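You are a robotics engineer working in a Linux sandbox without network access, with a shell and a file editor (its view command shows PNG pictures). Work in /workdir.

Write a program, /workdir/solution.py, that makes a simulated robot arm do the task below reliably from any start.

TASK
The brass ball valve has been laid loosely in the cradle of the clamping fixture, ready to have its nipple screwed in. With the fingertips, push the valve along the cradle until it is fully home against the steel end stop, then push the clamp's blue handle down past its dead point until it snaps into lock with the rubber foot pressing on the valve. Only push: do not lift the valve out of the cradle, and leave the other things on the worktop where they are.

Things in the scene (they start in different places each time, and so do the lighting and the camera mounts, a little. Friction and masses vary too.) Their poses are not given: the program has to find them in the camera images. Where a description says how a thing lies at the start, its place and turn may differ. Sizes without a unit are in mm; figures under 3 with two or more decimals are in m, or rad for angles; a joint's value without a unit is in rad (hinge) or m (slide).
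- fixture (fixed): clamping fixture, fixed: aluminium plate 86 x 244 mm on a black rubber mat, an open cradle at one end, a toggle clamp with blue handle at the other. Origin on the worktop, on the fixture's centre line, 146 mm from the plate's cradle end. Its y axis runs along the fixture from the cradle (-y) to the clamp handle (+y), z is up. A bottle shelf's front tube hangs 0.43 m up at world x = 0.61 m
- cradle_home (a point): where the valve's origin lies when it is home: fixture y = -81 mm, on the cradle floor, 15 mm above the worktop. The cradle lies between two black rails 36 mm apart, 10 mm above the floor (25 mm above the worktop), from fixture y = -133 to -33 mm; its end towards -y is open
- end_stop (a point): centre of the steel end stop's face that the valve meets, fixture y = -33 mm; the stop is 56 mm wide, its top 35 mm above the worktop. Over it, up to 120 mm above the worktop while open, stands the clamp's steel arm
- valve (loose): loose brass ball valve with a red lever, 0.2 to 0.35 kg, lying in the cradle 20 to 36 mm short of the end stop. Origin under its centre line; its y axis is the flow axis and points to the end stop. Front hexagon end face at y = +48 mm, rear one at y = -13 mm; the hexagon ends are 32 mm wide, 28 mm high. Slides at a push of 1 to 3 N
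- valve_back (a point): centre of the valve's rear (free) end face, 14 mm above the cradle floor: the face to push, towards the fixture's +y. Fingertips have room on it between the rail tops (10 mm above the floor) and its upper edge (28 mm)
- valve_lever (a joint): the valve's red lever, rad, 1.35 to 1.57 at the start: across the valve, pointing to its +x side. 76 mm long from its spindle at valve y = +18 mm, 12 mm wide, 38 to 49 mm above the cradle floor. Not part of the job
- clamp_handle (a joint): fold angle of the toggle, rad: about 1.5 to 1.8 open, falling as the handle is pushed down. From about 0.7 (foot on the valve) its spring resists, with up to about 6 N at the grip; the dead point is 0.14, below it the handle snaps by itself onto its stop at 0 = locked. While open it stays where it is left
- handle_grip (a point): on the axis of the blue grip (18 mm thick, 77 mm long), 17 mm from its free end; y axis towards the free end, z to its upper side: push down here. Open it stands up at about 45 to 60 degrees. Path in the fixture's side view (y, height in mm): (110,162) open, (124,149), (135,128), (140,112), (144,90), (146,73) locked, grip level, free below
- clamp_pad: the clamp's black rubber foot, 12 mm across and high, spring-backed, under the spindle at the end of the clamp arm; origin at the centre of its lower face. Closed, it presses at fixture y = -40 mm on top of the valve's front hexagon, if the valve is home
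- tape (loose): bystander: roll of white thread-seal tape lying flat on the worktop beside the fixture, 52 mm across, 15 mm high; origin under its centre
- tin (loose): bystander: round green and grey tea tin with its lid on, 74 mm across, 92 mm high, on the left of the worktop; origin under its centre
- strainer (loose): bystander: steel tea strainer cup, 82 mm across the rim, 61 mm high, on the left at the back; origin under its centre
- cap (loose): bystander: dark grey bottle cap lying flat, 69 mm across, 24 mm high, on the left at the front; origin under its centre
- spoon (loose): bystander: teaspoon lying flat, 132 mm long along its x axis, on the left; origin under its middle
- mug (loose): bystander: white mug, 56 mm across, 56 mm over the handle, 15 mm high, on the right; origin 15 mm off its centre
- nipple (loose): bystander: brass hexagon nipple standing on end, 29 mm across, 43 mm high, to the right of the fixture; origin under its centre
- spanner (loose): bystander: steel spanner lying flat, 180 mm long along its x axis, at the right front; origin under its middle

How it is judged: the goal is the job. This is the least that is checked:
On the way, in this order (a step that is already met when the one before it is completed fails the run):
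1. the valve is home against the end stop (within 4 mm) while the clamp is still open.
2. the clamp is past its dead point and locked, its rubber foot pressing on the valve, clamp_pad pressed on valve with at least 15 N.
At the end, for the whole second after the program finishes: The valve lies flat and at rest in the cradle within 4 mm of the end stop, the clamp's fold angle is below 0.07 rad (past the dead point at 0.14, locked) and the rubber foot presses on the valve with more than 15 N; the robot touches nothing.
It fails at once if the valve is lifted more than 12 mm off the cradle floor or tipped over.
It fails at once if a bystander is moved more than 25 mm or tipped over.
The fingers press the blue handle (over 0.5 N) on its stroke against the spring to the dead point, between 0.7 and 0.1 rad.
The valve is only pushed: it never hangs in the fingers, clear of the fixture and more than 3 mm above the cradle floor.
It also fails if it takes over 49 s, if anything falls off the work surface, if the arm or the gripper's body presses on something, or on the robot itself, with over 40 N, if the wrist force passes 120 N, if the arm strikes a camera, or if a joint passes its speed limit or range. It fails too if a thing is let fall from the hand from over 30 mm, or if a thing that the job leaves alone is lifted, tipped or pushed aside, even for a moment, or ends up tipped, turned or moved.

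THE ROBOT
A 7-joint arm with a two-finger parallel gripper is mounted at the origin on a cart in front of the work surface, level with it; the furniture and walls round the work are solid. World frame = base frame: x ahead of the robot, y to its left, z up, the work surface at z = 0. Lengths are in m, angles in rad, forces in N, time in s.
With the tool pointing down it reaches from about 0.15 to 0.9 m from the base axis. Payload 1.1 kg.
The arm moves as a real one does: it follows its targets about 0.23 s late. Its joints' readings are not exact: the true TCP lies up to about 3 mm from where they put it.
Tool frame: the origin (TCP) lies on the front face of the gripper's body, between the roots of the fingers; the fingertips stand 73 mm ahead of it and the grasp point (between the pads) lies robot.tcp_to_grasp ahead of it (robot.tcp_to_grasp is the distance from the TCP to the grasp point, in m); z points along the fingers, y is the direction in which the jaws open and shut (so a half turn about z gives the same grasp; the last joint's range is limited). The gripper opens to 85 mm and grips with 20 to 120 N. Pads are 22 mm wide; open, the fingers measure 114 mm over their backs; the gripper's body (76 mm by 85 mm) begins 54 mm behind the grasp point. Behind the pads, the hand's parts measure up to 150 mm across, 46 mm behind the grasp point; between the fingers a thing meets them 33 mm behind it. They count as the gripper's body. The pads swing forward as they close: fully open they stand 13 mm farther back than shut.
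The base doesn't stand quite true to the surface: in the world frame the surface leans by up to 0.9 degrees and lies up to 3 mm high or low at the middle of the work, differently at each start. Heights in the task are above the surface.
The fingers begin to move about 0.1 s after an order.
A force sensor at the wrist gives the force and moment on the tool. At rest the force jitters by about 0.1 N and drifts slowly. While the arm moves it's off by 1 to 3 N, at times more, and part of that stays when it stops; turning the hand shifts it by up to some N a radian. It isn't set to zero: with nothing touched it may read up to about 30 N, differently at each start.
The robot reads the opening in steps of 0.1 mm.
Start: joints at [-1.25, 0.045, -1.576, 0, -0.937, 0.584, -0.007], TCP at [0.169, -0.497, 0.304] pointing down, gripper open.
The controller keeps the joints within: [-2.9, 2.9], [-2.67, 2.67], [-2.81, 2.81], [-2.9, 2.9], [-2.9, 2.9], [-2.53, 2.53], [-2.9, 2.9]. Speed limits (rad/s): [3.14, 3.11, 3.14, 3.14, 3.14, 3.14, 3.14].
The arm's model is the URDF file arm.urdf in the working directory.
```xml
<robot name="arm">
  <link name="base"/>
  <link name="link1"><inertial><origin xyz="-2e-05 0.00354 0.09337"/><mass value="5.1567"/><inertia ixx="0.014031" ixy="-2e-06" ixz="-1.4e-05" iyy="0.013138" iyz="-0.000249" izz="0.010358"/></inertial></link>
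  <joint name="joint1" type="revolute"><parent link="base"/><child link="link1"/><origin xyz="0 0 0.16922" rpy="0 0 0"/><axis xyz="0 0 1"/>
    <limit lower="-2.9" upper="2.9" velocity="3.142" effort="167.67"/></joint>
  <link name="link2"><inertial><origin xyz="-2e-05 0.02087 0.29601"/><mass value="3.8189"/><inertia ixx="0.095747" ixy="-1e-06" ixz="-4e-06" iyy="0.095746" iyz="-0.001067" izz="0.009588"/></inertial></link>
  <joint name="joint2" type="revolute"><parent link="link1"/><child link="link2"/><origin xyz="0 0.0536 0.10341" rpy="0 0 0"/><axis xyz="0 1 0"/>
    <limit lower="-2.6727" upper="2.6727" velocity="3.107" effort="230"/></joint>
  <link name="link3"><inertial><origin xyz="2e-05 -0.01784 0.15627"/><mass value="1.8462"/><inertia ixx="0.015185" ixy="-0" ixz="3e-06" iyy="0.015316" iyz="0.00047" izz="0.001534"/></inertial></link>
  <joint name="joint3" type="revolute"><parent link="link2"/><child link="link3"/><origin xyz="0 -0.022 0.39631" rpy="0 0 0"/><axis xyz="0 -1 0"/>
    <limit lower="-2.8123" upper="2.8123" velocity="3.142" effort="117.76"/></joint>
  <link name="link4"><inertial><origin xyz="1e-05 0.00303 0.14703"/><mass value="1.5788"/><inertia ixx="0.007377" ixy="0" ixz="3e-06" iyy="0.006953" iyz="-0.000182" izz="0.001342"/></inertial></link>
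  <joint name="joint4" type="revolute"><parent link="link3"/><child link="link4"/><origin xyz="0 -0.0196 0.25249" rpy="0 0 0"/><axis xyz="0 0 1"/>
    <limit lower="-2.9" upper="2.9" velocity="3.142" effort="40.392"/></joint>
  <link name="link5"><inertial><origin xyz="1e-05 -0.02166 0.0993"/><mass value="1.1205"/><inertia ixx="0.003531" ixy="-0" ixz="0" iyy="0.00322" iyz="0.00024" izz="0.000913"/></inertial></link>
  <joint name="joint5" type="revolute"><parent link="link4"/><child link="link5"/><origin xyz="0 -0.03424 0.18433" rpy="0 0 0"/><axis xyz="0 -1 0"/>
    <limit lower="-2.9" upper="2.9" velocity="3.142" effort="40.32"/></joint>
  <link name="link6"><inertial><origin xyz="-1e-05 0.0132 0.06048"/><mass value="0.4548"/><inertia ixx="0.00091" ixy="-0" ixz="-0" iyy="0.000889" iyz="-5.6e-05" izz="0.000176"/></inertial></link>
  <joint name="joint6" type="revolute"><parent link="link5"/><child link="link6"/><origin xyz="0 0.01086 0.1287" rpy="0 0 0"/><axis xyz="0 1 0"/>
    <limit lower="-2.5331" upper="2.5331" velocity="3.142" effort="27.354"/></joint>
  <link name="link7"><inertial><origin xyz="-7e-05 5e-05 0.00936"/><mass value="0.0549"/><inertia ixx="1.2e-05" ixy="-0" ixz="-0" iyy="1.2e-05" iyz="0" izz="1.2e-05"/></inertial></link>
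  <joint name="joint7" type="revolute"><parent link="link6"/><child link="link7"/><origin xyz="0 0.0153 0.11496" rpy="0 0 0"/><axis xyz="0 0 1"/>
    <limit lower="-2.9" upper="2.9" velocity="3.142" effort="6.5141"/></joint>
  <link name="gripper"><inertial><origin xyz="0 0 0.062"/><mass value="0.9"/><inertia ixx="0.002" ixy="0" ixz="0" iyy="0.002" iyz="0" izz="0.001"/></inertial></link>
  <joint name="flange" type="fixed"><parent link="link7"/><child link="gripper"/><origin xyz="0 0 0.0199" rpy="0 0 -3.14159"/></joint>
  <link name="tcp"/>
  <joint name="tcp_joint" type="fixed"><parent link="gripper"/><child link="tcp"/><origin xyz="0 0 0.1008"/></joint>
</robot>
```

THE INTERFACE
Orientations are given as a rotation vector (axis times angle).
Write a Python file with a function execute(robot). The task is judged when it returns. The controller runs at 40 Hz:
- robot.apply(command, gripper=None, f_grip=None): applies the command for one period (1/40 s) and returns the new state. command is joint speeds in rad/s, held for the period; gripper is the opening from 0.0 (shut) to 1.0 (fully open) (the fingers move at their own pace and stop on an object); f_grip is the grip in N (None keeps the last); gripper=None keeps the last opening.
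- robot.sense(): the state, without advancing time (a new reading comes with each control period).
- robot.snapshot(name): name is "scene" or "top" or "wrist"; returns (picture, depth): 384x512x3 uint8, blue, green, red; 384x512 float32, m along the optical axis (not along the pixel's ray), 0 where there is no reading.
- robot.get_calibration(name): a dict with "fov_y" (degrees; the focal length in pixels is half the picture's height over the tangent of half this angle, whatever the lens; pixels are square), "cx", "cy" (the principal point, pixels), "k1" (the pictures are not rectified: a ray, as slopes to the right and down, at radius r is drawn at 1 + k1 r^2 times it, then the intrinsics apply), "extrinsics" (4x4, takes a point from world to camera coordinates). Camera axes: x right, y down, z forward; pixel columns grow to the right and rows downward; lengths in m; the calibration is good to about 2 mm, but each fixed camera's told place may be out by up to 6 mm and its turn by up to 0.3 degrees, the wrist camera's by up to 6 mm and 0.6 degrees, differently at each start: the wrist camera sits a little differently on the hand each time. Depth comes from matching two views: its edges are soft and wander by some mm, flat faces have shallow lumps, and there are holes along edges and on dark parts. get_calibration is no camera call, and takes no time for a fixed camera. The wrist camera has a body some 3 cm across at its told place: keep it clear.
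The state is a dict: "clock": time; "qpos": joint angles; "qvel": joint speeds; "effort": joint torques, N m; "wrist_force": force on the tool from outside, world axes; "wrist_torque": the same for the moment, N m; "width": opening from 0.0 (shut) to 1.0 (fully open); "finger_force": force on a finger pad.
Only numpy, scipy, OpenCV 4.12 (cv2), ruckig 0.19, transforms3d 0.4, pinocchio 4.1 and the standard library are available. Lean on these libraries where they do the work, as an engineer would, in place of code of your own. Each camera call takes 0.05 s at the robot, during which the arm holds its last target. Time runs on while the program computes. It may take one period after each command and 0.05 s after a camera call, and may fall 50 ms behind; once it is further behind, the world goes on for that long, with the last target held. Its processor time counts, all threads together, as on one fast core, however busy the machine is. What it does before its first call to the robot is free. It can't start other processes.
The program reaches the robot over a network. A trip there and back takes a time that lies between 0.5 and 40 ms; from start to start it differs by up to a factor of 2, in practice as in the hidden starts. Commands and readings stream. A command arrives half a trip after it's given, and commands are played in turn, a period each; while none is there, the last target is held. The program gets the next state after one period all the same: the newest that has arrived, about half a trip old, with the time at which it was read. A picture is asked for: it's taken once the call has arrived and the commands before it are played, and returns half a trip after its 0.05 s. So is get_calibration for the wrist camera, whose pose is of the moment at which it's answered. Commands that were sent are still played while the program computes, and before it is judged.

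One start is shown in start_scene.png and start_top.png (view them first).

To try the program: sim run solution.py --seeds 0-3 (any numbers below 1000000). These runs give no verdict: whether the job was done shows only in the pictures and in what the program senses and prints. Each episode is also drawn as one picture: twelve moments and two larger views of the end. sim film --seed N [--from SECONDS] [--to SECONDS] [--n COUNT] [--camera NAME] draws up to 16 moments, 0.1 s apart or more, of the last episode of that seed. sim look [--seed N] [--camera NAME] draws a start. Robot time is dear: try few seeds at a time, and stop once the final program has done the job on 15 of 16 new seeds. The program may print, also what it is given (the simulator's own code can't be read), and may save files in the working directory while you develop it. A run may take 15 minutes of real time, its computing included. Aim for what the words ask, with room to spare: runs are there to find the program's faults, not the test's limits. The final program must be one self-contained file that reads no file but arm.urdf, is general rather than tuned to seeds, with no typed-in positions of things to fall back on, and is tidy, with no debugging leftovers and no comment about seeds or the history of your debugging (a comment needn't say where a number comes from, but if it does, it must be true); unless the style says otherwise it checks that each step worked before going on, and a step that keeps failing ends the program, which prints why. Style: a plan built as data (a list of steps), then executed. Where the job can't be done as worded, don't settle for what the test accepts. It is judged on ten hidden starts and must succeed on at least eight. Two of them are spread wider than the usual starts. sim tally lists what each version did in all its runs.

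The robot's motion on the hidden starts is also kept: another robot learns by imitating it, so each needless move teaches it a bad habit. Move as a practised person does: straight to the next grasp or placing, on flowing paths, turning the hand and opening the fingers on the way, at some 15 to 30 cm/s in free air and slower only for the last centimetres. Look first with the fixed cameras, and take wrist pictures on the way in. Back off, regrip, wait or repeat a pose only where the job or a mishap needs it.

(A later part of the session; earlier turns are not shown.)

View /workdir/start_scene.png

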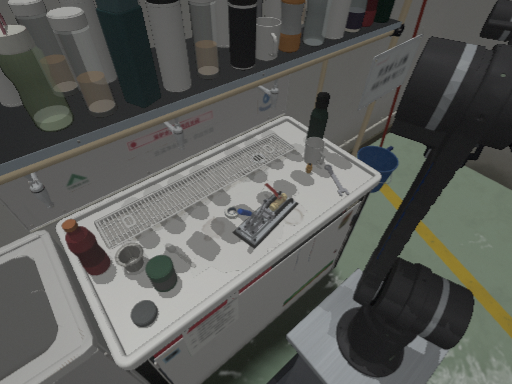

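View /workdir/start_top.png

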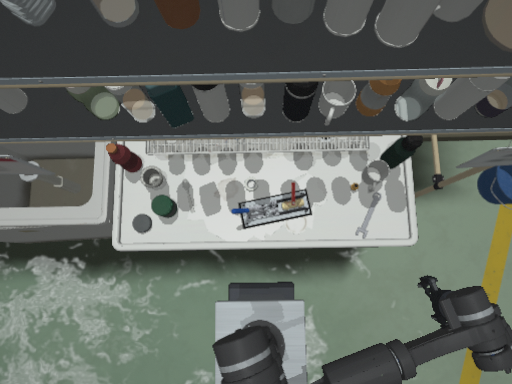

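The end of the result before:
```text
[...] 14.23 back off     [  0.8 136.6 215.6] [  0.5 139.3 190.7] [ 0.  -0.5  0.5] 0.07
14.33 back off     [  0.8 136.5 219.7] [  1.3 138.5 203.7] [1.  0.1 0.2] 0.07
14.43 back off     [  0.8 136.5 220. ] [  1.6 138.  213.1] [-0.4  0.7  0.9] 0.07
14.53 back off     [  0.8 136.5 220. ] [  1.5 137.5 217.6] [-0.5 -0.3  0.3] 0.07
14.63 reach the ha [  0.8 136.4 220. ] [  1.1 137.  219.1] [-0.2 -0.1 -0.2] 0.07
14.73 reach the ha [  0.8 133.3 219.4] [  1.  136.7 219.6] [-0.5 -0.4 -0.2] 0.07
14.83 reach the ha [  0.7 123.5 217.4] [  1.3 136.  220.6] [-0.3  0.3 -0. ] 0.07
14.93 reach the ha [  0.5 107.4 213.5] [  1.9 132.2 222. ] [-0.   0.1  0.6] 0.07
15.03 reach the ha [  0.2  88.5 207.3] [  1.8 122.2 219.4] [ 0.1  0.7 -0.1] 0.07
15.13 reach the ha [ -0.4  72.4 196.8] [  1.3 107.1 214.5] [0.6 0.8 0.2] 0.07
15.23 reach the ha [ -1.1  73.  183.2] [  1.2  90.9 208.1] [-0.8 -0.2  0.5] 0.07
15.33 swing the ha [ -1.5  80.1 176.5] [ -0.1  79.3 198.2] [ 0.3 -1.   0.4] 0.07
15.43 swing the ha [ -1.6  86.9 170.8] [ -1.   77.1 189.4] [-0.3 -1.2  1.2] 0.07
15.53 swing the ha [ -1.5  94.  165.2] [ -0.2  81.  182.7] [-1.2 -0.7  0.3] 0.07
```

```bash
cd /workdir; sed -n 1,60p solution.py; awk 'length>120' solution.py; sim run solution.py --seeds 100-107
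```

```text
"""Push a ball valve home in its cradle, then press the toggle clamp's handle into lock.

The top camera finds the fixture roughly and the wrist camera refines it on the way. The hand
points down with its jaws nearly shut across the fixture. Routes are paths of the fingertips'
centre in the fixture's frame: x across, y from cradle to handle, z above the worktop, in m.
"""
from collections import Counter, deque
from dataclasses import dataclass
from typing import Callable, Optional

import cv2
import numpy as np
import pinocchio as pin
import ruckig
from scipy.interpolate import BSpline
from scipy.optimize import least_squares

# Robot
DT = 1 / 40
EXPOSURE = 0.05             # a picture is this much older than the state that follows it
JOINT_SPEED, JOINT_MARGIN = 2.0, 0.08
ACCELERATION, JERK = 0.7, 6.0
ARRIVED = 0.002
TIP = 0.073                 # TCP to fingertips
PAD_HALF_WIDTH = 0.011
OPEN_PAD_GAP = 0.085
OPEN_PAD_ROOT = 0.022       # TCP to the pads' near end, jaws open
PUSHING = 0.07              # opening that leaves a groove between the tips for the round grip
WRIST_HEIGHT = 0.31         # fingertips to wrist housing
WRIST_RADIUS, WRIST_SIDE = 0.05, 0.115      # the housing sticks out to the arm's right

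# Fixture and surroundings
PLATE_HALF_WIDTH, PLATE_ENDS, PLATE_TOP = 0.043, (-0.146, 0.098), 0.015
HOME_FACE_Y = -0.094        # the rear hexagon face of a valve that is home
HOME_OUTLINE_Y = -0.103     # its rear end as seen: a round collar shows beyond that face
HOME_TIP_Y = HOME_FACE_Y - PAD_HALF_WIDTH
PUSH_HEIGHT = 0.032
CLEAR_HEIGHT = 0.22         # above the open handle
GRIP_RADIUS = 0.009
GRIP_PATH = [               # y, z of the grip point and the grip's slope in degrees
    (0.110, 0.162, 56), (0.124, 0.149, 46), (0.135, 0.128, 32),
    (0.140, 0.112, 22), (0.144, 0.090, 9), (0.146, 0.073, 0)]
LOCKED_TOP = GRIP_PATH[-1][1] + GRIP_RADIUS
LEVER_CENTRE, OPEN_GRIP_CENTRE = (0.033, -0.092), (0.0, 0.098)
SHELF_X, SHELF_MARGIN = 0.605, 0.03

RED, BLUE = (0, 8, 80), (110, 14, 75)       # hue, its range, least saturation
TRIES = 3


class StepFailed(Exception):
    pass


def require(condition, why):
    if not condition:
        raise StepFailed(why)


def transform(pose, points):
seed 100: ran (10.32 s, 0.11 s of it while the program computed)
  peaks (forces smoothed over 0.04 s; joint_speed as a share of its limit): {'wrist_N': 11.51, 'joint_speed': 0.36}
  printed:
    The valve is home and the clamp is locked.
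seed 101: ran (10.62 s, 0.13 s of it while the program computed)
  peaks (forces smoothed over 0.04 s; joint_speed as a share of its limit): {'wrist_N': 11.85, 'joint_speed': 0.26}
  printed:
    The valve is home and the clamp is locked.
seed 102: ran (10.81 s, 0.12 s of it while the program computed)
  peaks (forces smoothed over 0.04 s; joint_speed as a share of its limit): {'wrist_N': 12.15, 'joint_speed': 0.32}
  printed:
    The valve is home and the clamp is locked.
seed 103: ran (10.52 s, 0.16 s of it while the program computed)
  peaks (forces smoothed over 0.04 s; joint_speed as a share of its limit): {'wrist_N': 10.73, 'joint_speed': 0.21}
  printed:
    The valve is home and the clamp is locked.
seed 104: ran (10.21 s)
  peaks (forces smoothed over 0.04 s; joint_speed as a share of its limit): {'wrist_N': 13.23, 'joint_speed': 0.35}
  printed:
    The valve is home and the clamp is locked.
seed 105: ran (10.34 s)
  peaks (forces smoothed over 0.04 s; joint_speed as a share of its limit): {'wrist_N': 12.08, 'joint_speed': 0.29}
  printed:
    The valve is home and the clamp is locked.
seed 106: ran (10.48 s, 0.05 s of it while the program computed)
  peaks (forces smoothed over 0.04 s; joint_speed as a share of its limit): {'wrist_N': 11.47, 'joint_speed': 0.3}
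  printed:
    The valve is home and the clamp is locked.
seed 107: ran (10.73 s, 0.05 s of it while the program computed)
  peaks (forces smoothed over 0.04 s; joint_speed as a share of its limit): {'wrist_N': 10.56, 'joint_speed': 0.25}
  printed:
    The valve is home and the clamp is locked.
seed 100 drawn, picture: /workdir/pics/film_19_100.png
seed 101 drawn, picture: /workdir/pics/film_19_101.png
seed 102 drawn, picture: /workdir/pics/film_19_102.png
seed 103 drawn, picture: /workdir/pics/film_19_103.png
seed 104 drawn, picture: /workdir/pics/film_19_104.png
seed 105 drawn, picture: /workdir/pics/film_19_105.png
seed 106 drawn, picture: /workdir/pics/film_19_106.png
seed 107 drawn, picture: /workdir/pics/film_19_107.png
8 run
```

```bash
cd /workdir; cat solution.py > dev/prof.py; cat >> dev/prof.py <<'E'
import time
def timed(o,n):
    f=getattr(o,n) if not isinstance(o,dict) else o[n]
    def g(*a,**k):
        t=time.process_time();r=f(*a,**k);print(n,round(time.process_time()-t,3),end='; ');return r
    o.__setitem__(n,g) if isinstance(o,dict) else setattr(o,n,g)
for n in ('fit_worktop','fit_plate','valve_rear','find_fixture','pad_offset'): timed(globals(),n)
timed(Job,'wrist_view');timed(Job,'__init__')
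_c=Arm.command
def c(s,*a):
    t=s.states[-1]['clock'];_c(s,*a);d=s.states[-1]['clock']-t
    if d>.04: print('GAP',round(t,2),round(d,3))
Arm.command=c
E
sim run dev/prof.py --seeds 103
python - <<'E'
import cv2,numpy as np
a=[cv2.resize(cv2.imread(f'/workdir/pics/film_19_{i}.png')[675:],None,fx=.8,fy=.8) for i in range(100,108)]
cv2.imwrite('/workdir/pics/b.png',np.vstack([np.hstack(a[i:i+2]) for i in range(0,8,2)]))
E
```

View /workdir/pics/b.png

```text
seed 103: ran (10.36 s)
  peaks (forces smoothed over 0.04 s; joint_speed as a share of its limit): {'wrist_N': 10.25, 'joint_speed': 0.21}
  printed:
    __init__ 0.067; pad_offset 0.004; find_fixture 0.012; GAP 0.0 0.133
    wrist_view 0.032; fit_worktop 0.006; fit_plate 0.024; valve_rear 0.0; GAP 1.93 0.075
    wrist_view 0.025; fit_worktop 0.0; fit_plate 0.012; valve_rear 0.0; GAP 5.51 0.075
    wrist_view 0.016; The valve is home and the clamp is locked.
seed 103 drawn, picture: /workdir/pics/film_20_103.png
1 run
```

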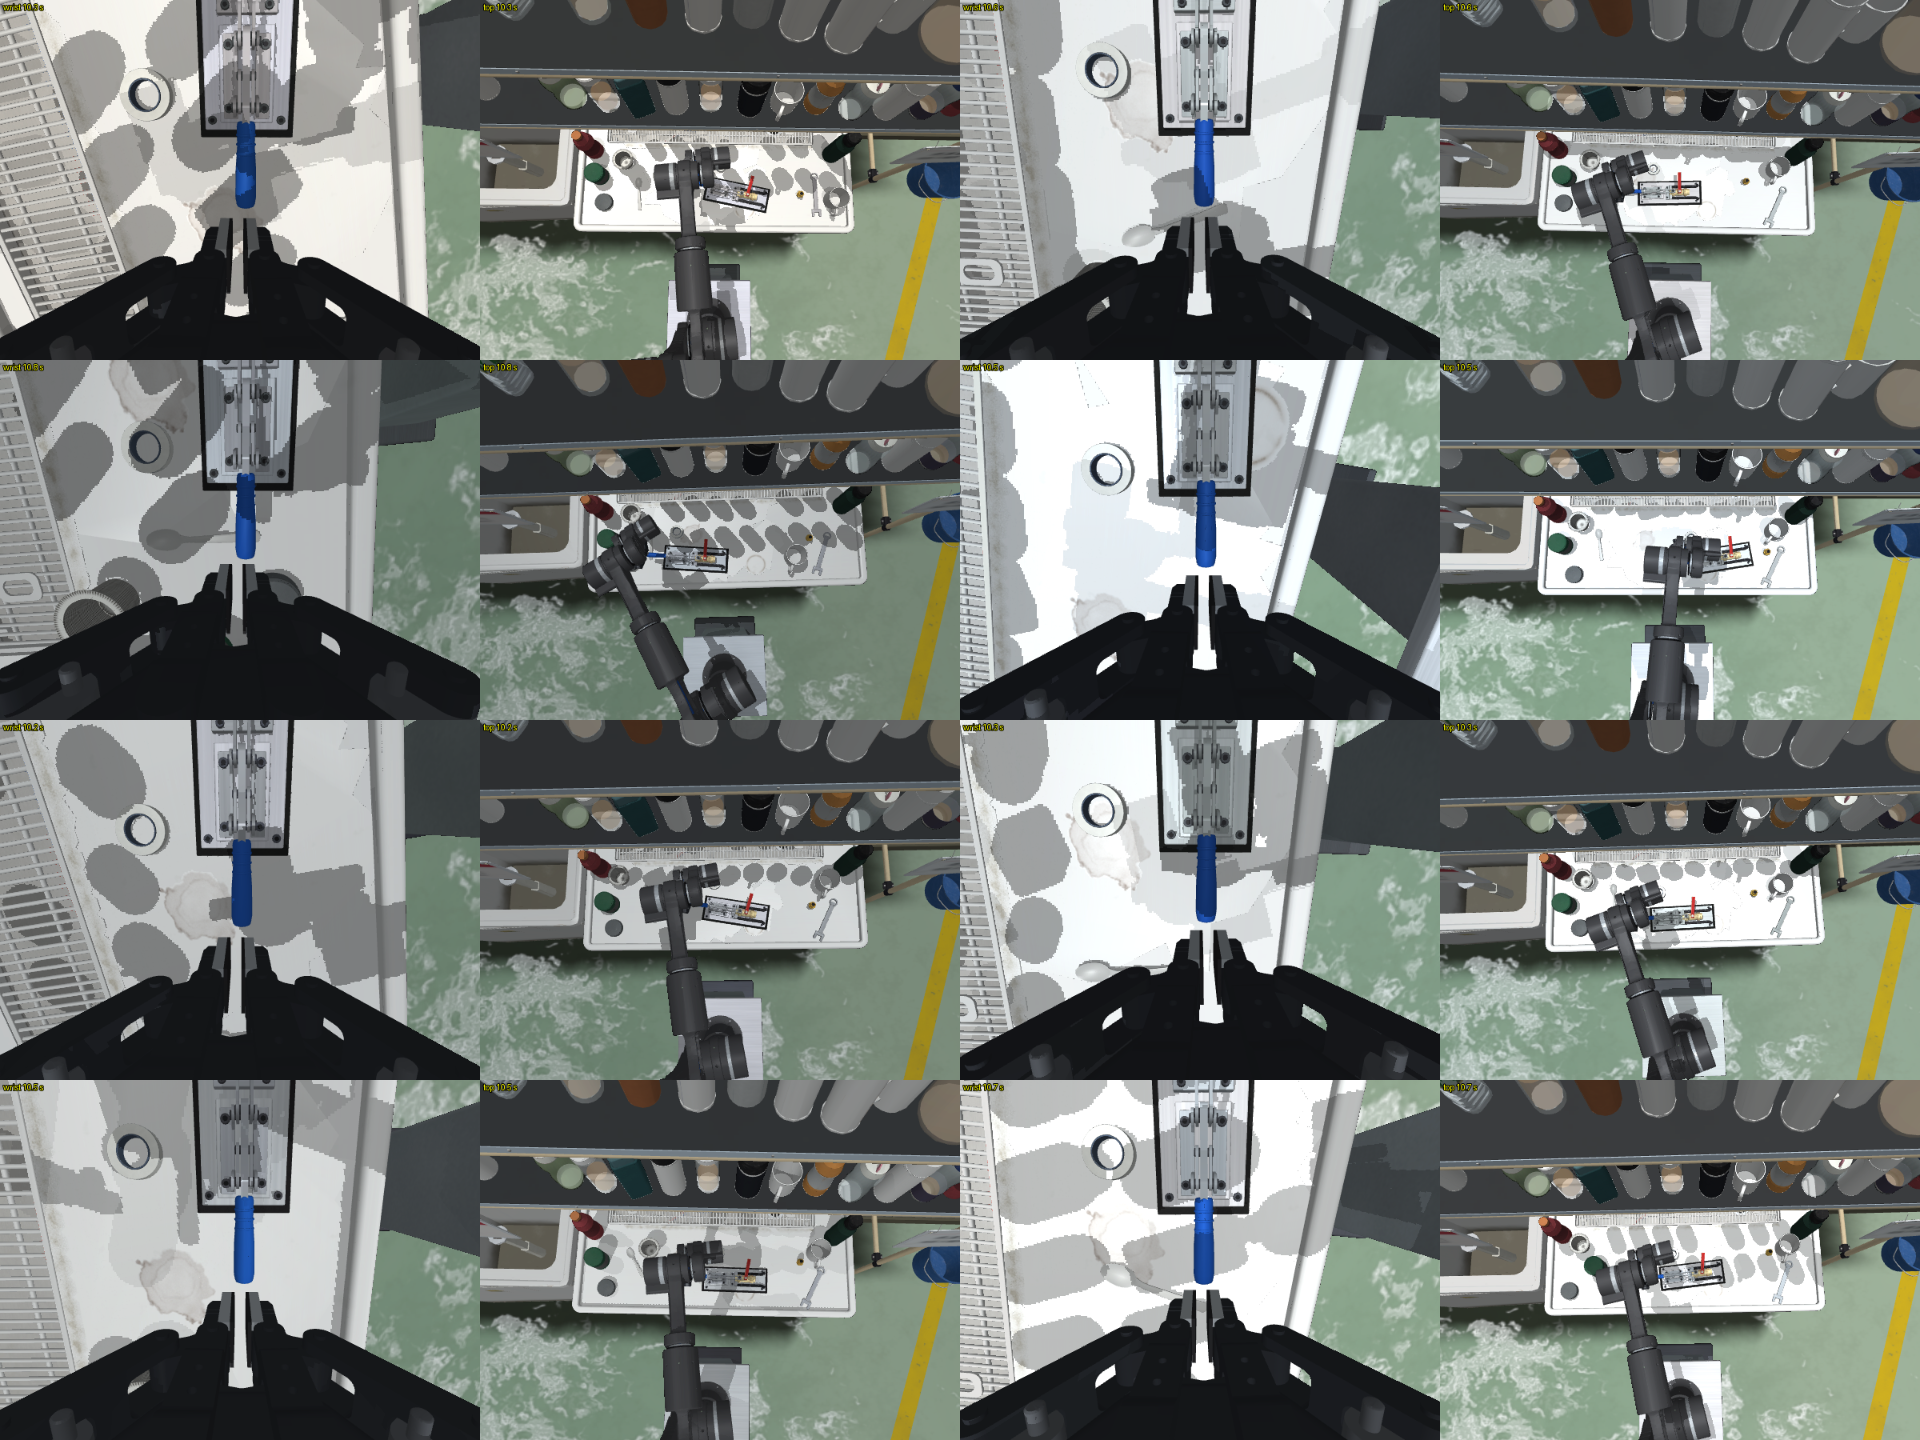

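```bash
cd /workdir; sim run solution.py --seeds 108-111; sim run solution.py --seeds 112-115; sim tally
python - <<'E'
import cv2,numpy as np,glob
f=lambda i:cv2.imread(sorted(glob.glob(f'/workdir/pics/film_*_{i}.png'))[0])
a=[cv2.resize(f(i)[675:],None,fx=.8,fy=.8) for i in range(108,116)]
cv2.imwrite('/workdir/pics/b.png',np.vstack([np.hstack(a[i:i+2]) for i in range(0,8,2)]))
# first against last scene frame
r=[]
for i in range(100,116):
    im=f(i);A=im[:225,:300];B=im[450:675,900:1200];r.append(cv2.resize(np.vstack([A[50:210,20:230],B[50:210,20:230]]),None,fx=1.15,fy=1.15))
cv2.imwrite('/workdir/pics/a.png',np.vstack([np.hstack(r[:8]),np.hstack(r[8:])]))
E
```

View /workdir/pics/b.png

View /workdir/pics/a.png

```text
seed 108: ran (10.31 s)
  peaks (forces smoothed over 0.04 s; joint_speed as a share of its limit): {'wrist_N': 12.31, 'joint_speed': 0.35}
  printed:
    The valve is home and the clamp is locked.
seed 109: ran (10.77 s)
  peaks (forces smoothed over 0.04 s; joint_speed as a share of its limit): {'wrist_N': 12.06, 'joint_speed': 0.31}
  printed:
    The valve is home and the clamp is locked.
seed 110: ran (10.46 s)
  peaks (forces smoothed over 0.04 s; joint_speed as a share of its limit): {'wrist_N': 11.78, 'joint_speed': 0.3}
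  printed:
    The valve is home and the clamp is locked.
seed 111: ran (10.54 s)
  peaks (forces smoothed over 0.04 s; joint_speed as a share of its limit): {'wrist_N': 11.03, 'joint_speed': 0.25}
  printed:
    The valve is home and the clamp is locked.
seed 108 drawn, picture: /workdir/pics/film_24_108.png
seed 109 drawn, picture: /workdir/pics/film_24_109.png
seed 110 drawn, picture: /workdir/pics/film_24_110.png
seed 111 drawn, picture: /workdir/pics/film_24_111.png
4 run
seed 112: ran (10.66 s)
  peaks (forces smoothed over 0.04 s; joint_speed as a share of its limit): {'wrist_N': 11.73, 'joint_speed': 0.3}
  printed:
    The valve is home and the clamp is locked.
seed 113: ran (10.48 s)
  peaks (forces smoothed over 0.04 s; joint_speed as a share of its limit): {'wrist_N': 11.7, 'joint_speed': 0.32}
  printed:
    The valve is home and the clamp is locked.
seed 114: ran (10.58 s)
  peaks (forces smoothed over 0.04 s; joint_speed as a share of its limit): {'wrist_N': 10.97, 'joint_speed': 0.25}
  printed:
    The valve is home and the clamp is locked.
seed 115: ran (10.81 s)
  peaks (forces smoothed over 0.04 s; joint_speed as a share of its limit): {'wrist_N': 11.05, 'joint_speed': 0.26}
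  printed:
    The valve is home and the clamp is locked.
seed 112 drawn, picture: /workdir/pics/film_28_112.png
seed 113 drawn, picture: /workdir/pics/film_28_113.png
seed 114 drawn, picture: /workdir/pics/film_28_114.png
seed 115 drawn, picture: /workdir/pics/film_28_115.png
4 run
version 1, dev/grab.py: 4 runs, on seeds 0-3; peak wrist force 0 N, highest fall 0 mm, largest shift of a thing to be left alone 0 mm
version 2, dev/explore.py: 2 runs, on seeds 0-1; peak wrist force 1 N, highest fall 0 mm, largest shift of a thing to be left alone 0 mm
version 3, dev/spy.py: 1 runs, on seeds 0; peak wrist force 12 N, highest fall 0 mm, largest shift of a thing to be left alone 0 mm
version 4, dev/spy.py: 3 runs, on seeds 1-3; peak wrist force 13 N, highest fall 0 mm, largest shift of a thing to be left alone 0 mm
version 5, dev/fault.py: 1 runs, on seeds 15; peak wrist force 12 N, highest fall 0 mm, largest shift of a thing to be left alone 0 mm
version 6, solution.py as it stands: 16 runs, on seeds 100-115; peak wrist force 13 N, highest fall 0 mm, largest shift of a thing to be left alone 0 mm
version 7, dev/prof.py: 1 runs, on seeds 103; peak wrist force 10 N, highest fall 0 mm, largest shift of a thing to be left alone 0 mm
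```

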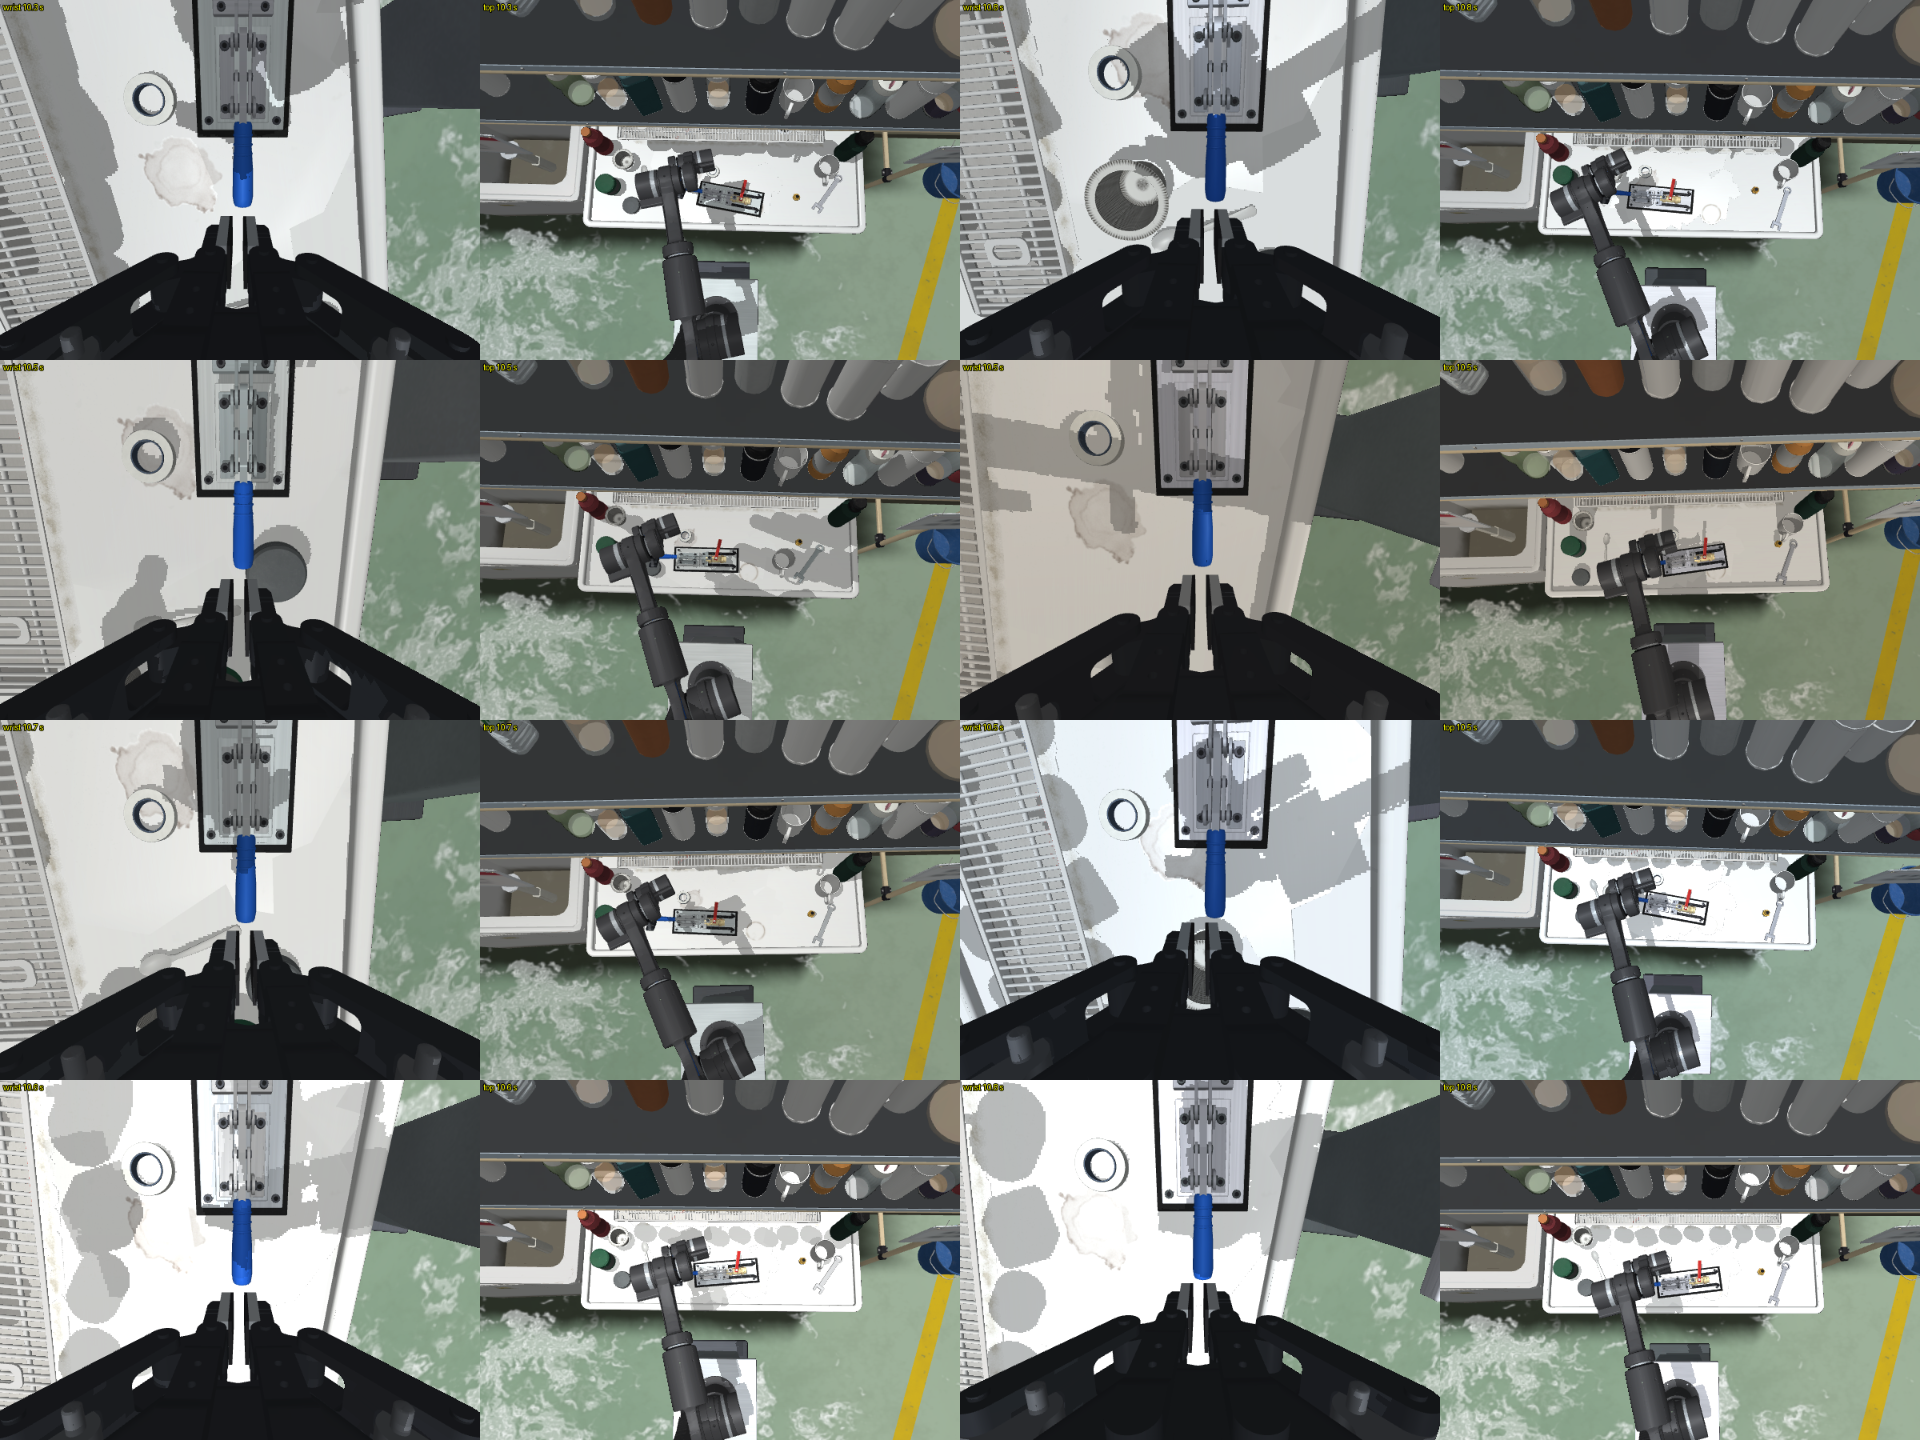

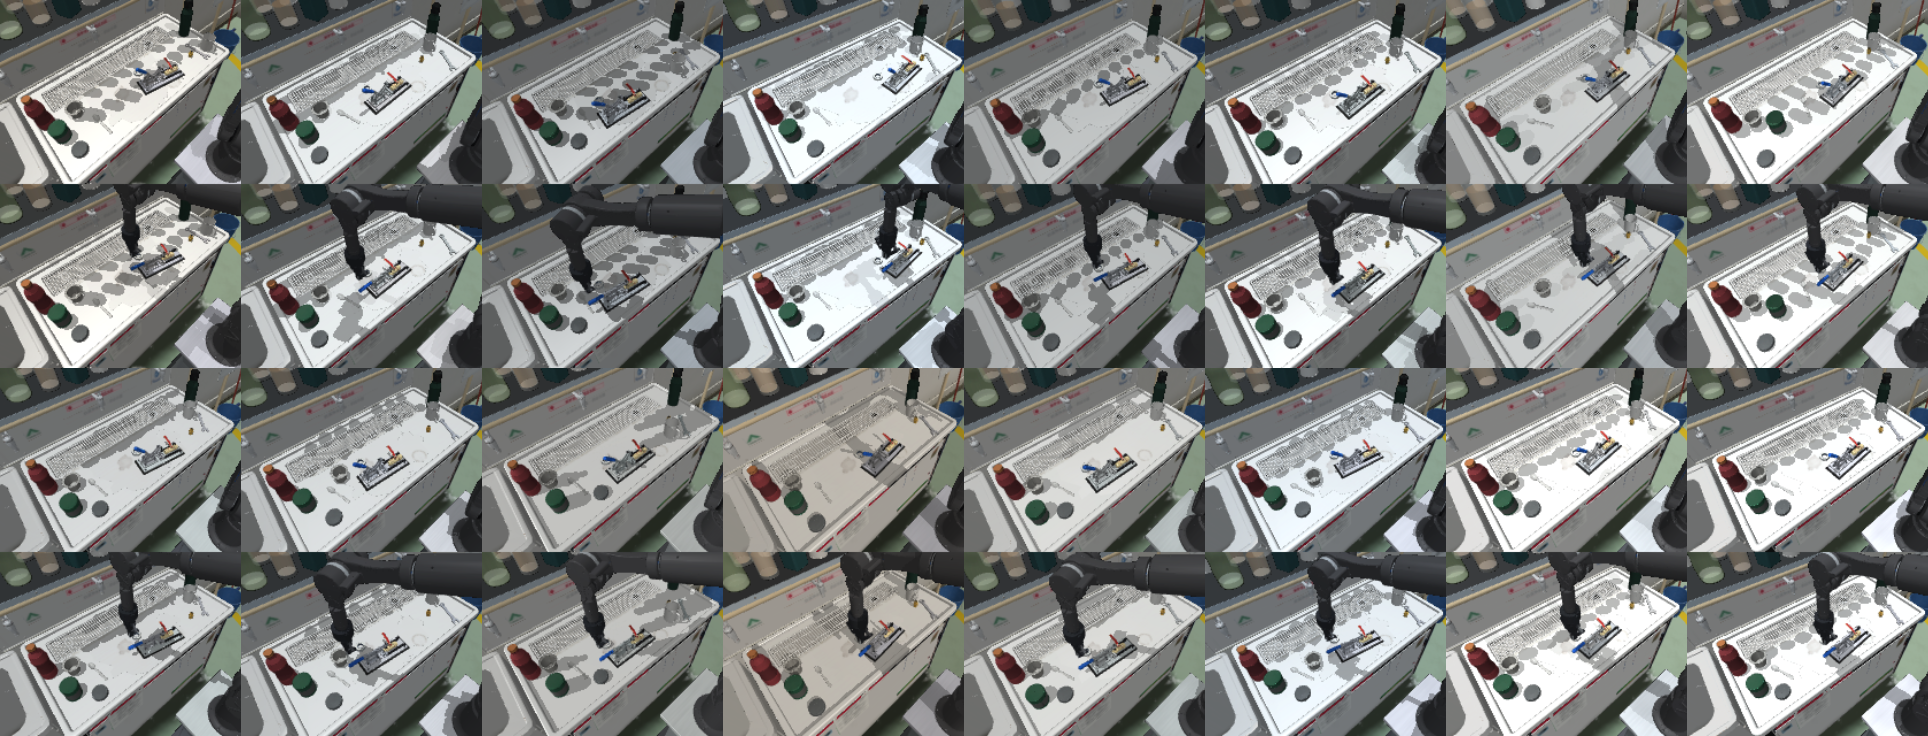

